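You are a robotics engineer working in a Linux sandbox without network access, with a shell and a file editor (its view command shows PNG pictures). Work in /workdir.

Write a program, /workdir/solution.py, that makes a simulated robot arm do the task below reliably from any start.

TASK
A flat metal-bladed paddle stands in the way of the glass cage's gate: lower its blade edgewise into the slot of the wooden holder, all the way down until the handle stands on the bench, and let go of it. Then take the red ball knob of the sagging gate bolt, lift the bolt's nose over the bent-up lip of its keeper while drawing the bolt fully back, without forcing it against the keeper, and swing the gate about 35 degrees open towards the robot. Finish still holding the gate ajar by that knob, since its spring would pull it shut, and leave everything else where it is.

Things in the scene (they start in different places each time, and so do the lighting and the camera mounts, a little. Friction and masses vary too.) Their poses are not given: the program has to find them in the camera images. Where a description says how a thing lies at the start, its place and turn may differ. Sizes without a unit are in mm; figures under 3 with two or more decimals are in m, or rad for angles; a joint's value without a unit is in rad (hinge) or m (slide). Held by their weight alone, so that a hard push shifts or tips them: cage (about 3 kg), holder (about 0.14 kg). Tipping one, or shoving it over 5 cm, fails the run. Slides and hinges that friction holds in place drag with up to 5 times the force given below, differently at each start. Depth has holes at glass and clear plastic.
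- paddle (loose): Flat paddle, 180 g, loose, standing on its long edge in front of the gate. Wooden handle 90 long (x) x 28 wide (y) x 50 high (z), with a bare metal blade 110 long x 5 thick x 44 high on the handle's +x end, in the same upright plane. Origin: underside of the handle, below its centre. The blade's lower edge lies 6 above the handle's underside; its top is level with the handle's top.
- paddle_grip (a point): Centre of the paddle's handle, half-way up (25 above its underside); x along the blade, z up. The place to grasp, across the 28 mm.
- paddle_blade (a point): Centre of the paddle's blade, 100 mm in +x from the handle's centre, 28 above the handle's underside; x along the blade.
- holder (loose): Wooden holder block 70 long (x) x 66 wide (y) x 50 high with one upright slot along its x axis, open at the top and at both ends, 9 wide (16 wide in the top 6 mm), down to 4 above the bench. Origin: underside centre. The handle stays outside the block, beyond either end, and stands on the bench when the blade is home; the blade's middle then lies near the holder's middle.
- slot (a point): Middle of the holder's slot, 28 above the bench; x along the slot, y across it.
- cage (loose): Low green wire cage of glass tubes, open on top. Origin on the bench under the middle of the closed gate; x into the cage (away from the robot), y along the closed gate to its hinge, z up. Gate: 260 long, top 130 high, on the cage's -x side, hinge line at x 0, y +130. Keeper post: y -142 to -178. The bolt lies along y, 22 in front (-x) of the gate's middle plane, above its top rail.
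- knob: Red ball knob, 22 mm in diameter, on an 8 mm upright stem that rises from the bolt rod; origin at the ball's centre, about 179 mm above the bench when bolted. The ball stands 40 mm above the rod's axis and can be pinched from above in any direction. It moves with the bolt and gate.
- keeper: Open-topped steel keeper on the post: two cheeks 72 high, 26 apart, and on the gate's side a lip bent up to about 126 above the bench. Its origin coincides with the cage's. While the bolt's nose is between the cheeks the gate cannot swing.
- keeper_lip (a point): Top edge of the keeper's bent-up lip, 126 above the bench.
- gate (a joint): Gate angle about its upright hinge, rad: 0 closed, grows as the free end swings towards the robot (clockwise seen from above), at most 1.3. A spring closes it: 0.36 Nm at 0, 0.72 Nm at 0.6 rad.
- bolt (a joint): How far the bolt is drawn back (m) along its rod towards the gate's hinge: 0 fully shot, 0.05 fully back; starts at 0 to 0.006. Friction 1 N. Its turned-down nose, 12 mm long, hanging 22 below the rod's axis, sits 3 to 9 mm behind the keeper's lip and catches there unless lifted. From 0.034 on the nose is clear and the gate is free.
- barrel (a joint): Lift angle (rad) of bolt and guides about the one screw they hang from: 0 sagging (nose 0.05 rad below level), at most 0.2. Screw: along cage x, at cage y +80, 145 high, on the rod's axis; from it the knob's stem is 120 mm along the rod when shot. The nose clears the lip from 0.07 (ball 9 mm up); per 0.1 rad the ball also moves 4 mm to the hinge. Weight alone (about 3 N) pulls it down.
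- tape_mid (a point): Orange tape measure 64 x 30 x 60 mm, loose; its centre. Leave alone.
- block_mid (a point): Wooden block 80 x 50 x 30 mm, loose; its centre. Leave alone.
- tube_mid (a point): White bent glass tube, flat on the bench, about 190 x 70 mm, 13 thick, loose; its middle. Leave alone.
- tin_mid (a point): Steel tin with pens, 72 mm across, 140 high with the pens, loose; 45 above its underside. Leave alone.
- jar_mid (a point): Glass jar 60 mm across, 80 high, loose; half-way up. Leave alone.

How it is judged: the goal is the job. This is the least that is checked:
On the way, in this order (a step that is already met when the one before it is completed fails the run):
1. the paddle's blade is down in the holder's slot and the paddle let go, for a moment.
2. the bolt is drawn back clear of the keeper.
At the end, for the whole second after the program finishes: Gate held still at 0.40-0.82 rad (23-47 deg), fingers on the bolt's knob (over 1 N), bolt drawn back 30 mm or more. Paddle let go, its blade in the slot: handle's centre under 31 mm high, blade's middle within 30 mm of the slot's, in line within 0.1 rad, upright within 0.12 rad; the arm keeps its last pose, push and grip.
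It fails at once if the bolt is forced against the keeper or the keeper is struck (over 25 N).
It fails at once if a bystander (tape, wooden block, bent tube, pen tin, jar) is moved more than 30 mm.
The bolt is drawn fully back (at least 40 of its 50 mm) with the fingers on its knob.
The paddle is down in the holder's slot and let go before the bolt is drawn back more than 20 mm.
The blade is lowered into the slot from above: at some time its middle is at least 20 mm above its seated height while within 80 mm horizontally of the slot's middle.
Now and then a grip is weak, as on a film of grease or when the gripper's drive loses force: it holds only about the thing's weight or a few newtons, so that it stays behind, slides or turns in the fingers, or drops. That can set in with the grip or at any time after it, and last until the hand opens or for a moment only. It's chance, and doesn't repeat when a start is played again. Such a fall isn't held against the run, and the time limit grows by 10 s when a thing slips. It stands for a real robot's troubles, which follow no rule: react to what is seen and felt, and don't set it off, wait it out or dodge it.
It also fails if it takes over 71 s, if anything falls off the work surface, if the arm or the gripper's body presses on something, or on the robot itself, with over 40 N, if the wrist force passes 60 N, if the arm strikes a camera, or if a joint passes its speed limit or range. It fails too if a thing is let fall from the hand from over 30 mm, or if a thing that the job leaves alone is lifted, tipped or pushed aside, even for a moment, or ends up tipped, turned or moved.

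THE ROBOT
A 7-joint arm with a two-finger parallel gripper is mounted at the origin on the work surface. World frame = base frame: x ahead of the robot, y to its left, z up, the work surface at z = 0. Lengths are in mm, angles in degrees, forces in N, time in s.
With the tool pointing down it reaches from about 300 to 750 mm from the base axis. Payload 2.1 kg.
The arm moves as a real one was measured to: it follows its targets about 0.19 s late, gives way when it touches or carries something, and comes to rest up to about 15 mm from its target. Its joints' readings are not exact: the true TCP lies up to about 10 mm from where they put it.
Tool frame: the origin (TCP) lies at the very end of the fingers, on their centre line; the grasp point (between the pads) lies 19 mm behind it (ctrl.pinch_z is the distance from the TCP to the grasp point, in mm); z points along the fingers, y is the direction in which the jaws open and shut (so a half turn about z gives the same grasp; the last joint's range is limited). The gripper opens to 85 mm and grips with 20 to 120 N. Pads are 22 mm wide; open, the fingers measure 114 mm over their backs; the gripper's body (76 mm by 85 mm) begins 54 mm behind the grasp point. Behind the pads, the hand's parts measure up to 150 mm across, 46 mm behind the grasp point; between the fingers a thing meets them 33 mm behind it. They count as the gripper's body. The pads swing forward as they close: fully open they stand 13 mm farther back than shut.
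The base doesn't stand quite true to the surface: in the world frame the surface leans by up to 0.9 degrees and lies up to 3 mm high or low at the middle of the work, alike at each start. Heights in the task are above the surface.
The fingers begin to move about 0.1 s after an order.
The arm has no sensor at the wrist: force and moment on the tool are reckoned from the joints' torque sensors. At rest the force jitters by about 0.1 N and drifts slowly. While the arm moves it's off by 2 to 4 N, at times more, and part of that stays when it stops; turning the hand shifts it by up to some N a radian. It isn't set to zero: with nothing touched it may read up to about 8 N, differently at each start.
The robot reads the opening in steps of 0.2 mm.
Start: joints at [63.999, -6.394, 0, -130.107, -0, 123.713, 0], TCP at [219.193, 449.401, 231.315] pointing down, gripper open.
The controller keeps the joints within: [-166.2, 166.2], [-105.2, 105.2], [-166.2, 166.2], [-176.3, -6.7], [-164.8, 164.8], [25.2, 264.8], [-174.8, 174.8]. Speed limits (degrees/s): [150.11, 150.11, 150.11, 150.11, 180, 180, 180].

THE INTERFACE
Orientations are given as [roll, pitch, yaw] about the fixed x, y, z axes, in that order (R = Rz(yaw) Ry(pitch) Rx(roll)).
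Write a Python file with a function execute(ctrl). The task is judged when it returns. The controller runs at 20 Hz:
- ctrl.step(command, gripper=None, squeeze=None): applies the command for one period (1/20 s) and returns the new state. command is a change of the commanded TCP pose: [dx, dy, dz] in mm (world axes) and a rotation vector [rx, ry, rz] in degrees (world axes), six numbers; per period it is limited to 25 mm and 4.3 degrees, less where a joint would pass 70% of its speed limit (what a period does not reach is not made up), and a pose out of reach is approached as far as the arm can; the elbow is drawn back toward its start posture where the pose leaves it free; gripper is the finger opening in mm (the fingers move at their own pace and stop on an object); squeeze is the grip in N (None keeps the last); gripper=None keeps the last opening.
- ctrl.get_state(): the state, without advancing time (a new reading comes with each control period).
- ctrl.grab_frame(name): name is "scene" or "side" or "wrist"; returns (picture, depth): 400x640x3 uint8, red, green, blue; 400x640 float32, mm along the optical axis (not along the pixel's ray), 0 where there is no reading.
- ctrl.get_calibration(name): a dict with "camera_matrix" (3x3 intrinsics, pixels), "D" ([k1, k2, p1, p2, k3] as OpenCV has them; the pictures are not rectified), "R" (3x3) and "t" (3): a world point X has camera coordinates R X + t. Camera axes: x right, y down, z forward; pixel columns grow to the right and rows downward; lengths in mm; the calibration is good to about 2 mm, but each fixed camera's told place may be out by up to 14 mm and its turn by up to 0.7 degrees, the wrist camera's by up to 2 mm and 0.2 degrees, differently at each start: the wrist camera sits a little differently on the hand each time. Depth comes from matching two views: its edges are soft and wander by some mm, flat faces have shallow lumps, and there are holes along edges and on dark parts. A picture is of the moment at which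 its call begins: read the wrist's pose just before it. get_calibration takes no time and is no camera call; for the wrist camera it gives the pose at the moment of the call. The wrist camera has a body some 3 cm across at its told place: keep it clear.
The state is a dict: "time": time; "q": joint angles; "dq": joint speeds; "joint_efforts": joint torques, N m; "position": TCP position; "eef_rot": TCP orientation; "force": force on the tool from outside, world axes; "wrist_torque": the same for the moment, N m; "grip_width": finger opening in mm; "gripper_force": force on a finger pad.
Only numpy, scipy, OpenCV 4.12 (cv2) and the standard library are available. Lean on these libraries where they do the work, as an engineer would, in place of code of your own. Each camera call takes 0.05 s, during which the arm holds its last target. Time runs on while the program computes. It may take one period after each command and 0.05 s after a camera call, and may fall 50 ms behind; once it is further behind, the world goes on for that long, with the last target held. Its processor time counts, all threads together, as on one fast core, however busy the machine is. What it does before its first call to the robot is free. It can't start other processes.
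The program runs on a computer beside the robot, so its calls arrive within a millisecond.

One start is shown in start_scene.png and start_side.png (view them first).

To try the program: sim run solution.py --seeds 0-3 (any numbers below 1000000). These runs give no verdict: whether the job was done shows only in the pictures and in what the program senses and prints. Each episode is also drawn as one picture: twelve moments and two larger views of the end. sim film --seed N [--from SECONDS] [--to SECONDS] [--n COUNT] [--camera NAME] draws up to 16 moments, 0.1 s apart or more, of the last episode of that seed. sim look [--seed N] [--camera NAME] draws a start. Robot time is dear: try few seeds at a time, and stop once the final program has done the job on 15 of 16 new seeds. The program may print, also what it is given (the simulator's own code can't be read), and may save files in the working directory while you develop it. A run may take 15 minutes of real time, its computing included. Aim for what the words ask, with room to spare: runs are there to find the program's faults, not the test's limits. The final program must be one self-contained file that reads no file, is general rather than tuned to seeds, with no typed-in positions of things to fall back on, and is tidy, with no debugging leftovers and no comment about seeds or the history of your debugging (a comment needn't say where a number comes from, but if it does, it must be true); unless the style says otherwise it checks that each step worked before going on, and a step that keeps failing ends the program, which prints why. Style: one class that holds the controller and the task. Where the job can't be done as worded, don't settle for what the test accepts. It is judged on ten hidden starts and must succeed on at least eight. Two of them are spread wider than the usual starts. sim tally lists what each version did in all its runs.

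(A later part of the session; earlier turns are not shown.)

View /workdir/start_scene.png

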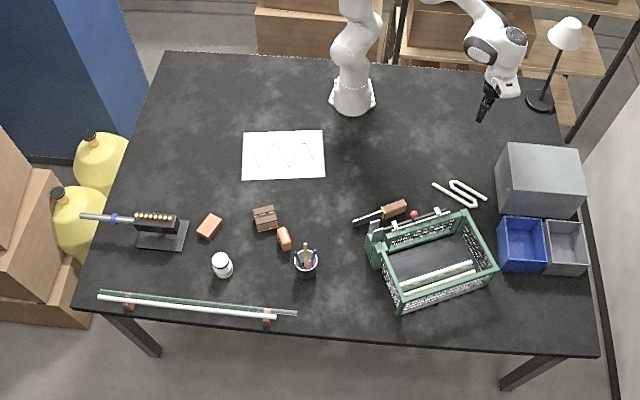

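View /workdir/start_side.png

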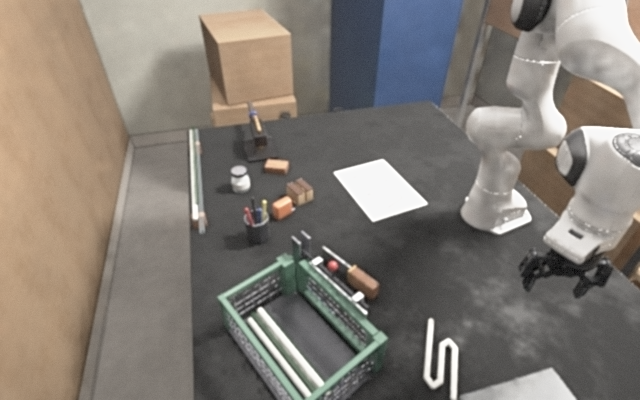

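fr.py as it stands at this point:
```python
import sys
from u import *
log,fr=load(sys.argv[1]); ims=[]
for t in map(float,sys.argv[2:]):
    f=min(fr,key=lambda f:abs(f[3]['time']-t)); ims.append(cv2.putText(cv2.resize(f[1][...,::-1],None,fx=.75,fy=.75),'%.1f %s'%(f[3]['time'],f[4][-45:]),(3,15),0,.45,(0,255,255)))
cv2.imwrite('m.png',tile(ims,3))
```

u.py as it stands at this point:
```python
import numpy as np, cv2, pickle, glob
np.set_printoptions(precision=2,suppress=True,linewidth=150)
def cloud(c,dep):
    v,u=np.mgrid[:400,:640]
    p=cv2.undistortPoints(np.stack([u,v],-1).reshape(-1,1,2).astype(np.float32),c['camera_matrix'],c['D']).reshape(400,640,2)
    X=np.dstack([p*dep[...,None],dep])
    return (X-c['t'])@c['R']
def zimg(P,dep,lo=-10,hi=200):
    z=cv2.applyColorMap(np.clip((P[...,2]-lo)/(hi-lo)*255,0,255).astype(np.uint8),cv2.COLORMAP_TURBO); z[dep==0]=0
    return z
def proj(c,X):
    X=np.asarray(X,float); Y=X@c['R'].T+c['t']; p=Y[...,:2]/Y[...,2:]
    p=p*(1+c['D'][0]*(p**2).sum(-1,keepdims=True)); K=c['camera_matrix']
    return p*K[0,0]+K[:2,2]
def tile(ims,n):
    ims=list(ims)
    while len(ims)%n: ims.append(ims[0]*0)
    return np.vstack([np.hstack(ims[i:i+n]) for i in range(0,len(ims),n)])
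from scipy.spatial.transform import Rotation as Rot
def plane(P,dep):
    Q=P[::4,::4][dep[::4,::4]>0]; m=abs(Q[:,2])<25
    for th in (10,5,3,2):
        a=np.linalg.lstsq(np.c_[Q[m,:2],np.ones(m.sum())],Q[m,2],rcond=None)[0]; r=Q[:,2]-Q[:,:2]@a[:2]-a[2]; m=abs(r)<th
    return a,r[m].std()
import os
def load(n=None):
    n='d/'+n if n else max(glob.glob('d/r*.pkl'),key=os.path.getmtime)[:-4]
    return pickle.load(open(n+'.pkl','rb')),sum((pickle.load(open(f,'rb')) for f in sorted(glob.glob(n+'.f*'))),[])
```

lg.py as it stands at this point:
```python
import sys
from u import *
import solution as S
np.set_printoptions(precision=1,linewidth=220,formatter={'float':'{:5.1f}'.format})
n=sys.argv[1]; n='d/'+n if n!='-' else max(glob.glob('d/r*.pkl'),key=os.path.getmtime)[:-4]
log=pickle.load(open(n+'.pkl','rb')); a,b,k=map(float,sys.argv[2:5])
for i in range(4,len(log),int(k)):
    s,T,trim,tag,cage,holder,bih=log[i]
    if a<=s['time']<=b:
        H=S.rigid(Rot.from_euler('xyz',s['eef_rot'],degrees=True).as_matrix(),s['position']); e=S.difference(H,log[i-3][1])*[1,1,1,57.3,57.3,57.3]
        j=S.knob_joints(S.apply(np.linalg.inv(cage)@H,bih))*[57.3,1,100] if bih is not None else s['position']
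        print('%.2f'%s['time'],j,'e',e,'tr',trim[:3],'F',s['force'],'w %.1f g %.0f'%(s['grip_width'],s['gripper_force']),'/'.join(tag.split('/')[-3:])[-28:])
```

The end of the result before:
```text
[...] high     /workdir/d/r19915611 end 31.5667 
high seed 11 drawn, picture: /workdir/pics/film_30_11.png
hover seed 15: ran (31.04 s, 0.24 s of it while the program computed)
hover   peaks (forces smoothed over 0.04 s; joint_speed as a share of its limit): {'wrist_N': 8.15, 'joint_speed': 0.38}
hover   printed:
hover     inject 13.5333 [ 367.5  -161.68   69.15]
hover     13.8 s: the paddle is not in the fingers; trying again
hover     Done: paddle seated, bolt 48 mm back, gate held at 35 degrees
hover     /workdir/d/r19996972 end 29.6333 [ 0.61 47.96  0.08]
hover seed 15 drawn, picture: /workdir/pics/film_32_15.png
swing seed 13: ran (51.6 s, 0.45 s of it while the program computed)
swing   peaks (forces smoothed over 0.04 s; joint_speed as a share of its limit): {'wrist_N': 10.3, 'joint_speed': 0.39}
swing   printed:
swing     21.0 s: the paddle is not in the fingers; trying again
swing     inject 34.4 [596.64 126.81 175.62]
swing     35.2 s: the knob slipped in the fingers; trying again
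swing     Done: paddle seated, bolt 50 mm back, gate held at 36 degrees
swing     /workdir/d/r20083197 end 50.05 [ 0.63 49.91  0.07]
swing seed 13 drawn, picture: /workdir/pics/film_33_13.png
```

```bash
cd /workdir; python3 fr.py r19887866 13.2 13.5 15.5 17 21 23.7; cp m.png a.png; python3 fr.py r19915611 15.5 15.8 18 19 20.3 21.3; cp m.png b.png; python3 fr.py r20083197 17.5 21 23; python3 -c "
from u import *
cv2.imwrite('m.png',np.vstack([cv2.imread(x+'.png') for x in 'abm']))"; awk '$1>12.8&&$1<24' d/r19887866.txt | cut -c1-100; echo; awk '$1>15&&$1<19' d/r19915611.txt; python3 lg.py r20083197 17 21 3 | cut -c1-170; python3 lg.py r19915611 15 18 2 | cut -c1-170
```

View /workdir/m.png

```text
12.93 fit_top ([ 406.71 -114.24   45.12    1.68   -0.68  -99.93], 0.91)
12.93 held_paddle [  19.89   -1.27    9.3  -180.     -0.12  179.5 ]
13.22 fit_top ([ 429.44 -135.76   34.38    2.29   -0.34 -103.95], 0.91)
13.22 held_paddle 
13.53 held_paddle 
14.12 set_fingers 51.94
14.78 put_paddle_down 
16.93 fit_top ([ 456.53 -267.25    5.26   -1.53    0.74   74.29], 0.62)
16.93 fit_top ([ 445.07 -269.1     5.04    0.69    1.55  162.38], 0.41)
16.98 fit_top ([ 450.81 -270.4     5.2     1.7     0.01 -131.82], 0.52)
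16.98 fit_top ([ 433.07 -269.08    4.78   -0.7    -1.55  -17.17], 0.41)
17.04 fit_top ([ 715.73 -167.57    9.04   -1.62    0.5    65.54], 0.58)
17.04 fit_top ([ 735.45 -179.98    9.72    0.76    1.52  165.12], 0.44)
17.10 fit_top ([ 719.77 -169.42    9.16    1.6    -0.56 -112.34], 0.53)
17.10 fit_top ([ 708.99 -184.65    9.23   -1.65    0.4    62.1 ], 0.55)
17.10 find_standing 
17.10 leaning_guess 
18.25 fit_top ([ 455.41 -273.37    4.9    -1.46    0.89   74.74], 0.58)
18.25 fit_top ([ 440.11 -276.4     4.65    0.7     1.56  157.78], 0.38)
18.31 fit_top ([ 455.94 -273.46    4.91    1.54   -0.76 -110.28], 0.62)
18.31 fit_top ([ 432.06 -274.61    4.45   -0.79   -1.52  -19.16], 0.37)
18.37 fit_top ([ 717.42 -171.95    8.09   -1.55    0.73   68.89], 0.54)
18.37 fit_top ([ 732.05 -182.47    8.62    0.94    1.43  166.64], 0.33)
18.37 fit_top ([ 719.81 -172.07    8.14    1.53   -0.77 -109.79], 0.52)
18.43 fit_top ([ 704.88 -176.31    7.93   -0.94   -1.43  -13.32], 0.34)
18.43 find_standing 
18.43 leaning_guess [ 821.04 -135.51    9.43   -0.62   -1.6   -25.41]
18.43 fit_top ([ 810.4  -129.85   60.3    -0.63   10.67  -25.54], 0.00)
18.73 held_paddle 
18.73 put_paddle_down 
21.62 fit_top ([ 456.01 -268.97    5.3    -1.51    0.75   74.54], 0.63)
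21.62 fit_top ([ 444.35 -272.08    5.1     0.61    1.58  159.09], 0.41)
21.68 fit_top ([ 455.95 -271.19    5.34    1.55   -0.68 -108.36], 0.71)
21.68 fit_top ([ 435.26 -269.45    4.85   -0.66   -1.55  -18.86], 0.41)
21.75 fit_top ([ 715.82 -167.84    9.     -1.61    0.51   65.72], 0.57)
21.75 fit_top ([ 732.77 -189.95    9.81    0.6     1.58  158.79], 0.44)
21.82 fit_top ([ 718.76 -168.48    9.08    1.56   -0.64 -109.69], 0.51)
21.82 fit_top ([ 710.96 -170.32    8.94    0.62   -1.57  -63.64], 0.51)
21.82 find_standing [ 455.95 -271.19    5.34    1.55   -0.68 -108.36]
21.82 locate_paddle 
23.72 fit_top ([ 455.98 -266.85    3.      1.36   -0.54 -109.3 ], 0.52)

15.24 fit_top ([ 484.03 -258.19   65.98    0.75   -1.08  -89.06], 0.90)
15.24 held_paddle [  19.36   -1.01    9.77 -180.     -0.24  179.58]
15.54 fit_top ([ 486.77 -299.88   29.83    0.63  -13.84  -89.47], 0.90)
15.54 held_paddle 
15.84 fit_top ([ 488.42 -303.21   20.22    0.13  -20.36  -87.89], 0.92)
15.84 held_paddle 
16.64 set_fingers 51.94
17.29 put_paddle_down 
17.89 fit_top ([ 497.15 -415.78    6.79    0.73   -1.15  -89.69], 0.82)
17.89 fit_top ([ 491.21 -319.23    4.78    0.71   -1.17  -88.71], 0.00)
17.89 paddle_is_seated False
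18.64 fit_top ([ 521.66 -284.51  -19.39    3.54   -9.3  -103.95], 0.40)
17.10 [572.5 -133.6  68.7] e [ -0.6   0.2  -1.0  -0.0   0.1  -0.0] tr [  2.5   0.1   0.5] F [  1.2   2.4  -1.3] w 27.4 g 59 _paddle/insert_paddle/settle
17.25 [572.6 -133.6  68.9] e [ -0.5   0.1  -0.8   0.0   0.1  -0.0] tr [  2.6   0.1   0.8] F [  0.2   3.2  -0.9] w 27.4 g 59 _paddle/insert_paddle/settle
17.45 [572.6 -133.7  69.1] e [ -0.5   0.1  -0.6   0.0   0.1  -0.1] tr [  2.8   0.0   1.0] F [ -0.2   3.7  -0.5] w 27.4 g 59 stow_paddle/insert_paddle
17.60 [573.3 -132.2  69.2] e [  1.2  -2.7  -0.3  -0.0   0.0  -0.1] tr [  2.9  -0.1   1.2] F [ -0.7   2.0  -0.4] w 27.4 g 59 stow_paddle/insert_paddle
17.75 [573.6 -130.1  68.6] e [  1.5  -0.5   1.0   0.0  -0.1   0.1] tr [  2.5   0.5   1.1] F [  0.5   1.2  -0.7] w 27.4 g 59 stow_paddle/insert_paddle
17.90 [572.9 -129.8  67.4] e [  0.8  -0.2   1.6   0.0  -0.1   0.1] tr [  2.1   0.6   0.8] F [ -1.2   2.8   0.4] w 27.4 g 59 stow_paddle/insert_paddle
18.05 [572.3 -129.7  65.4] e [  0.2  -0.1   1.4   0.0  -0.1   0.1] tr [  1.9   0.6   0.3] F [ -1.1   2.4   0.7] w 27.4 g 59 stow_paddle/insert_paddle
18.20 [572.2 -129.7  63.2] e [  0.0  -0.0   1.0   0.0  -0.1   0.1] tr [  1.9   0.7  -0.1] F [ -0.9   1.5   0.3] w 27.4 g 59 stow_paddle/insert_paddle
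18.35 [572.1 -129.7  60.9] e [ -0.1  -0.0   0.4   0.0  -0.0   0.1] tr [  1.9   0.7  -0.3] F [  0.1   3.5  -1.2] w 27.4 g 59 stow_paddle/insert_paddle
18.50 [572.1 -129.7  58.7] e [ -0.2   0.0   0.1   0.0  -0.0   0.1] tr [  1.9   0.7  -0.4] F [  0.4   1.4  -0.5] w 27.4 g 59 stow_paddle/insert_paddle
18.65 [572.0 -129.8  56.8] e [ -0.3   0.0  -0.1   0.0  -0.0   0.1] tr [  2.0   0.7  -0.4] F [  0.6   3.2  -0.5] w 27.4 g 59 stow_paddle/insert_paddle
18.80 [572.1 -129.8  55.0] e [ -0.2   0.0  -0.0   0.0  -0.0   0.1] tr [  2.1   0.7  -0.4] F [ -0.4   2.3  -0.5] w 27.4 g 59 stow_paddle/insert_paddle
18.95 [572.4 -129.9  53.3] e [  0.0  -0.0   0.1   0.0  -0.0   0.1] tr [  2.1   0.6  -0.4] F [  0.0   2.4   0.0] w 27.4 g 59 stow_paddle/insert_paddle
19.10 [572.4 -129.8  51.5] e [ -0.0   0.1   0.1   0.0  -0.0   0.1] tr [  2.1   0.6  -0.5] F [  0.5   1.2  -0.9] w 27.4 g 59 stow_paddle/insert_paddle
19.25 [572.3 -129.8  49.6] e [ -0.1   0.2  -0.0   0.0   0.0   0.1] tr [  2.1   0.6  -0.5] F [ -0.5   2.3  -0.8] w 27.4 g 59 stow_paddle/insert_paddle
19.40 [572.4 -129.7  47.8] e [ -0.2   0.2  -0.0   0.0   0.0   0.1] tr [  2.1   0.5  -0.5] F [ -0.4   3.2  -0.7] w 27.4 g 59 stow_paddle/insert_paddle
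19.55 [572.3 -129.7  46.1] e [ -0.2   0.2   0.0   0.0   0.0   0.1] tr [  2.2   0.5  -0.5] F [  0.7   3.6   0.5] w 27.4 g 59 lower_paddle/move/follow
19.70 [572.9 -129.8  44.2] e [  0.3   0.2   0.6   0.0  -0.0   0.1] tr [  2.2   0.4  -0.5] F [ -0.4   3.6  -0.5] w 27.4 g 59 lower_paddle/move/follow
19.85 [573.3 -130.0  40.0] e [  0.5   0.1   2.4   0.0  -0.1   0.1] tr [  2.2   0.4  -0.5] F [ -0.8   3.2   1.4] w 27.4 g 59 lower_paddle/move/follow
20.00 [572.9 -130.1  33.0] e [ -0.0   0.1   2.8   0.0  -0.0   0.1] tr [  2.2   0.4  -0.5] F [  0.2   2.6  -1.7] w 27.4 g 59 lower_paddle/move/follow
20.15 [573.0 -130.3  25.5] e [ -0.2   0.1   1.9   0.0   0.0   0.1] tr [  2.3   0.4  -1.0] F [ -0.7   2.1   1.1] w 27.4 g 59 lower_paddle/move/follow
20.30 [573.2 -130.4  19.6] e [ -0.0   0.0  -0.1   0.0   0.1   0.1] tr [  2.3   0.3  -1.3] F [  0.9   3.9  -0.5] w 27.4 g 59 lower_paddle/move/follow
20.45 [573.4 -130.5  16.8] e [  0.1  -0.0  -1.8   0.0   0.0   0.1] tr [  2.3   0.3  -1.0] F [  0.7   2.4   0.2] w 27.4 g 59 lower_paddle/move/follow
20.60 [573.4 -130.5  15.3] e [  0.1   0.0  -0.0   0.0  -0.0   0.1] tr [  2.2   0.3  -0.6] F [ -1.6   3.0   2.3] w 27.4 g 60 lower_paddle/move/follow
20.75 [573.5 -130.5  15.3] e [  0.1   0.0   2.6   0.0  -0.0   0.1] tr [  2.2   0.3  -0.9] F [ -0.9   1.5   2.4] w 27.4 g 60 ert_paddle/lower_paddle/hold
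20.90 [573.5 -130.6  15.3] e [  0.1   0.0   2.9   0.0  -0.0   0.1] tr [  2.2   0.3  -1.8] F [ -1.0   1.7   2.2] w 27.4 g 60 ert_paddle/lower_paddle/hold
15.04 [486.7 -254.2  76.4] e [ -0.5   5.2   4.7  -0.1  -0.3  -0.1] tr [ -0.3   1.4   1.4] F [ -1.1   0.4  -3.1] w 27.4 g 59 stow_paddle/follow
15.14 [485.3 -269.9  76.4] e [ -2.8   7.2   4.2  -0.2  -0.2  -0.2] tr [ -0.3   1.4   1.4] F [ -0.3   2.7  -2.1] w 27.4 g 59 stow_paddle/follow
15.29 [485.2 -291.7  75.8] e [ -3.8   1.2   3.3  -0.3  -0.1  -0.1] tr [ -0.3   1.4   1.4] F [  0.3   0.6  -2.9] w 27.4 g 59 stow_paddle/follow
15.39 [485.7 -303.1  75.2] e [ -4.1   3.3   2.5  -0.3  -0.0  -0.2] tr [ -0.3   1.4   1.4] F [ -1.6   2.2  -2.8] w 27.4 g 59 stow_paddle/follow
15.49 [487.0 -312.9  75.9] e [ -3.3   4.8   2.9  -0.4  -0.0  -0.1] tr [ -0.3   1.4   1.4] F [ -1.3   2.7  -0.2] w 30.1 g 0 stow_paddle/follow
15.64 [488.5 -325.2  78.3] e [ -2.3   1.2   5.1  -0.5  -0.1  -0.1] tr [ -0.1   0.8   1.0] F [  0.7   0.8  -0.7] w 30.1 g 0 put_paddle_down/hold
15.74 [488.9 -329.5  78.7] e [ -2.1   0.3   5.4  -0.5  -0.0  -0.1] tr [  0.2   0.4   0.4] F [  0.3  -0.4  -1.1] w 30.1 g 0 put_paddle_down/hold
15.89 [491.6 -330.1  80.3] e [  0.6  -0.4   7.0  -0.4  -0.2   0.0] tr [  0.4   0.4   0.0] F [ -2.2   0.7   1.6] w 10.4 g 72 wn/let_go_of_paddle/give_way
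15.99 [492.3 -329.4  80.2] e [  1.3   0.4   6.9  -0.3  -0.2   0.2] tr [  0.4   0.4   0.0] F [ -0.0   0.3   0.3] w 2.0 g 88 wn/let_go_of_paddle/give_way
16.09 [492.4 -329.5  79.9] e [  2.7   0.4   3.1  -0.1  -0.3   0.2] tr [  0.4   0.4   0.0] F [ -0.6   1.0   0.1] w 2.0 g 88 let_go_of_paddle/set_fingers
16.19 [491.3 -329.6  79.8] e [  2.2   0.4   1.2   0.1  -0.2   0.2] tr [  0.4   0.4   0.0] F [ -0.3   0.6  -0.9] w 15.2 g 0 let_go_of_paddle/set_fingers
16.29 [489.8 -328.8  78.6] e [  0.7   1.3  -0.0   0.1  -0.1   0.2] tr [  0.4   0.4   0.0] F [  0.3   2.0  -0.6] w 30.2 g 0 let_go_of_paddle/set_fingers
16.39 [488.9 -328.4  77.8] e [ -0.2   1.7  -0.8   0.2   0.0   0.2] tr [  0.4   0.4   0.0] F [  0.4   1.0  -1.1] w 45.1 g 0 let_go_of_paddle/set_fingers
16.49 [488.9 -328.5  77.9] e [ -0.2   1.6  -0.7   0.1   0.1   0.2] tr [  0.4   0.4   0.0] F [ -0.0   0.5  -1.3] w 51.9 g 0 let_go_of_paddle/set_fingers
16.59 [489.3 -328.3  78.0] e [  0.2   1.8  -0.6   0.1   0.0   0.2] tr [  0.4   0.4   0.0] F [ -0.5   0.9  -1.6] w 51.9 g 0 let_go_of_paddle/set_fingers
16.69 [489.6 -328.0  78.0] e [  0.5   2.0  -0.6   0.2  -0.0   0.2] tr [  0.3   0.2   0.1] F [ -0.9   0.2  -0.6] w 51.9 g 0 let_go_of_paddle/move/follow
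16.79 [489.5 -328.4  78.1] e [  0.4   1.7  -0.5   0.2  -0.0   0.2] tr [  0.3  -0.0   0.1] F [ -1.3   0.1  -1.7] w 51.9 g 0 let_go_of_paddle/move/follow
16.89 [489.5 -328.8  79.8] e [  0.4   1.1  -2.9   0.1   0.1   0.2] tr [  0.3  -0.0   0.1] F [ -1.2   1.8  -1.7] w 51.9 g 0 let_go_of_paddle/move/follow
16.99 [489.9 -329.0  85.8] e [  1.0   0.6  -7.5   0.1   0.2   0.2] tr [  0.3  -0.0   0.1] F [ -1.2   2.1  -3.5] w 51.9 g 0 let_go_of_paddle/move/follow
17.09 [490.8 -329.1  97.0] e [  2.0   0.1 -10.3   0.1   0.2   0.2] tr [  0.3  -0.0   0.1] F [  0.2  -0.0  -3.4] w 51.9 g 0 let_go_of_paddle/move/follow
17.19 [491.0 -328.6 111.8] e [  2.2   0.2 -10.3   0.1   0.1   0.2] tr [  0.3  -0.0   0.1] F [ -0.5   1.4  -1.7] w 51.9 g 0 let_go_of_paddle/move/follow
17.29 [490.1 -327.5 127.0] e [  1.5   0.9  -7.8   0.1  -0.0   0.2] tr [  0.3  -0.0   0.1] F [ -1.4   0.2  -1.1] w 51.9 g 0 let_go_of_paddle/move/follow
17.39 [490.2 -327.3 139.8] e [  1.7   0.9  -2.7   0.1  -0.2   0.2] tr [  0.3  -0.0   0.1] F [ -0.5  -0.1  -1.2] w 51.9 g 0 paddle_is_seated/move/follow
17.49 [490.3 -328.6 146.8] e [  1.6   1.6   3.2   0.0  -0.3   0.1] tr [  0.3  -0.0   0.1] F [ -1.1   2.0  -1.4] w 51.9 g 0 paddle_is_seated/move/follow
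17.59 [489.9 -334.9 148.7] e [  0.3   7.5   4.7  -0.1  -0.3   0.1] tr [  0.3  -0.0   0.1] F [  1.3   2.5  -0.5] w 51.9 g 0 paddle_is_seated/move/follow
17.69 [488.6 -347.1 148.4] e [ -2.2  10.0   4.1  -0.3  -0.1  -0.0] tr [  0.3  -0.0   0.1] F [ -0.3   1.5   0.4] w 51.9 g 0 paddle/paddle_is_seated/hold
17.79 [487.3 -359.2 147.0] e [ -4.1   5.1   2.5  -0.4   0.0  -0.1] tr [  0.5  -0.8  -0.2] F [  0.4   1.7  -0.3] w 51.9 g 0 paddle/paddle_is_seated/hold
17.94 [487.6 -366.7 144.1] e [ -3.7  -2.4  -0.4  -0.3   0.2  -0.2] tr [  1.1  -1.1  -0.4] F [ -0.4   0.8  -0.7] w 51.9 g 0 locate_paddle/move/follow
```

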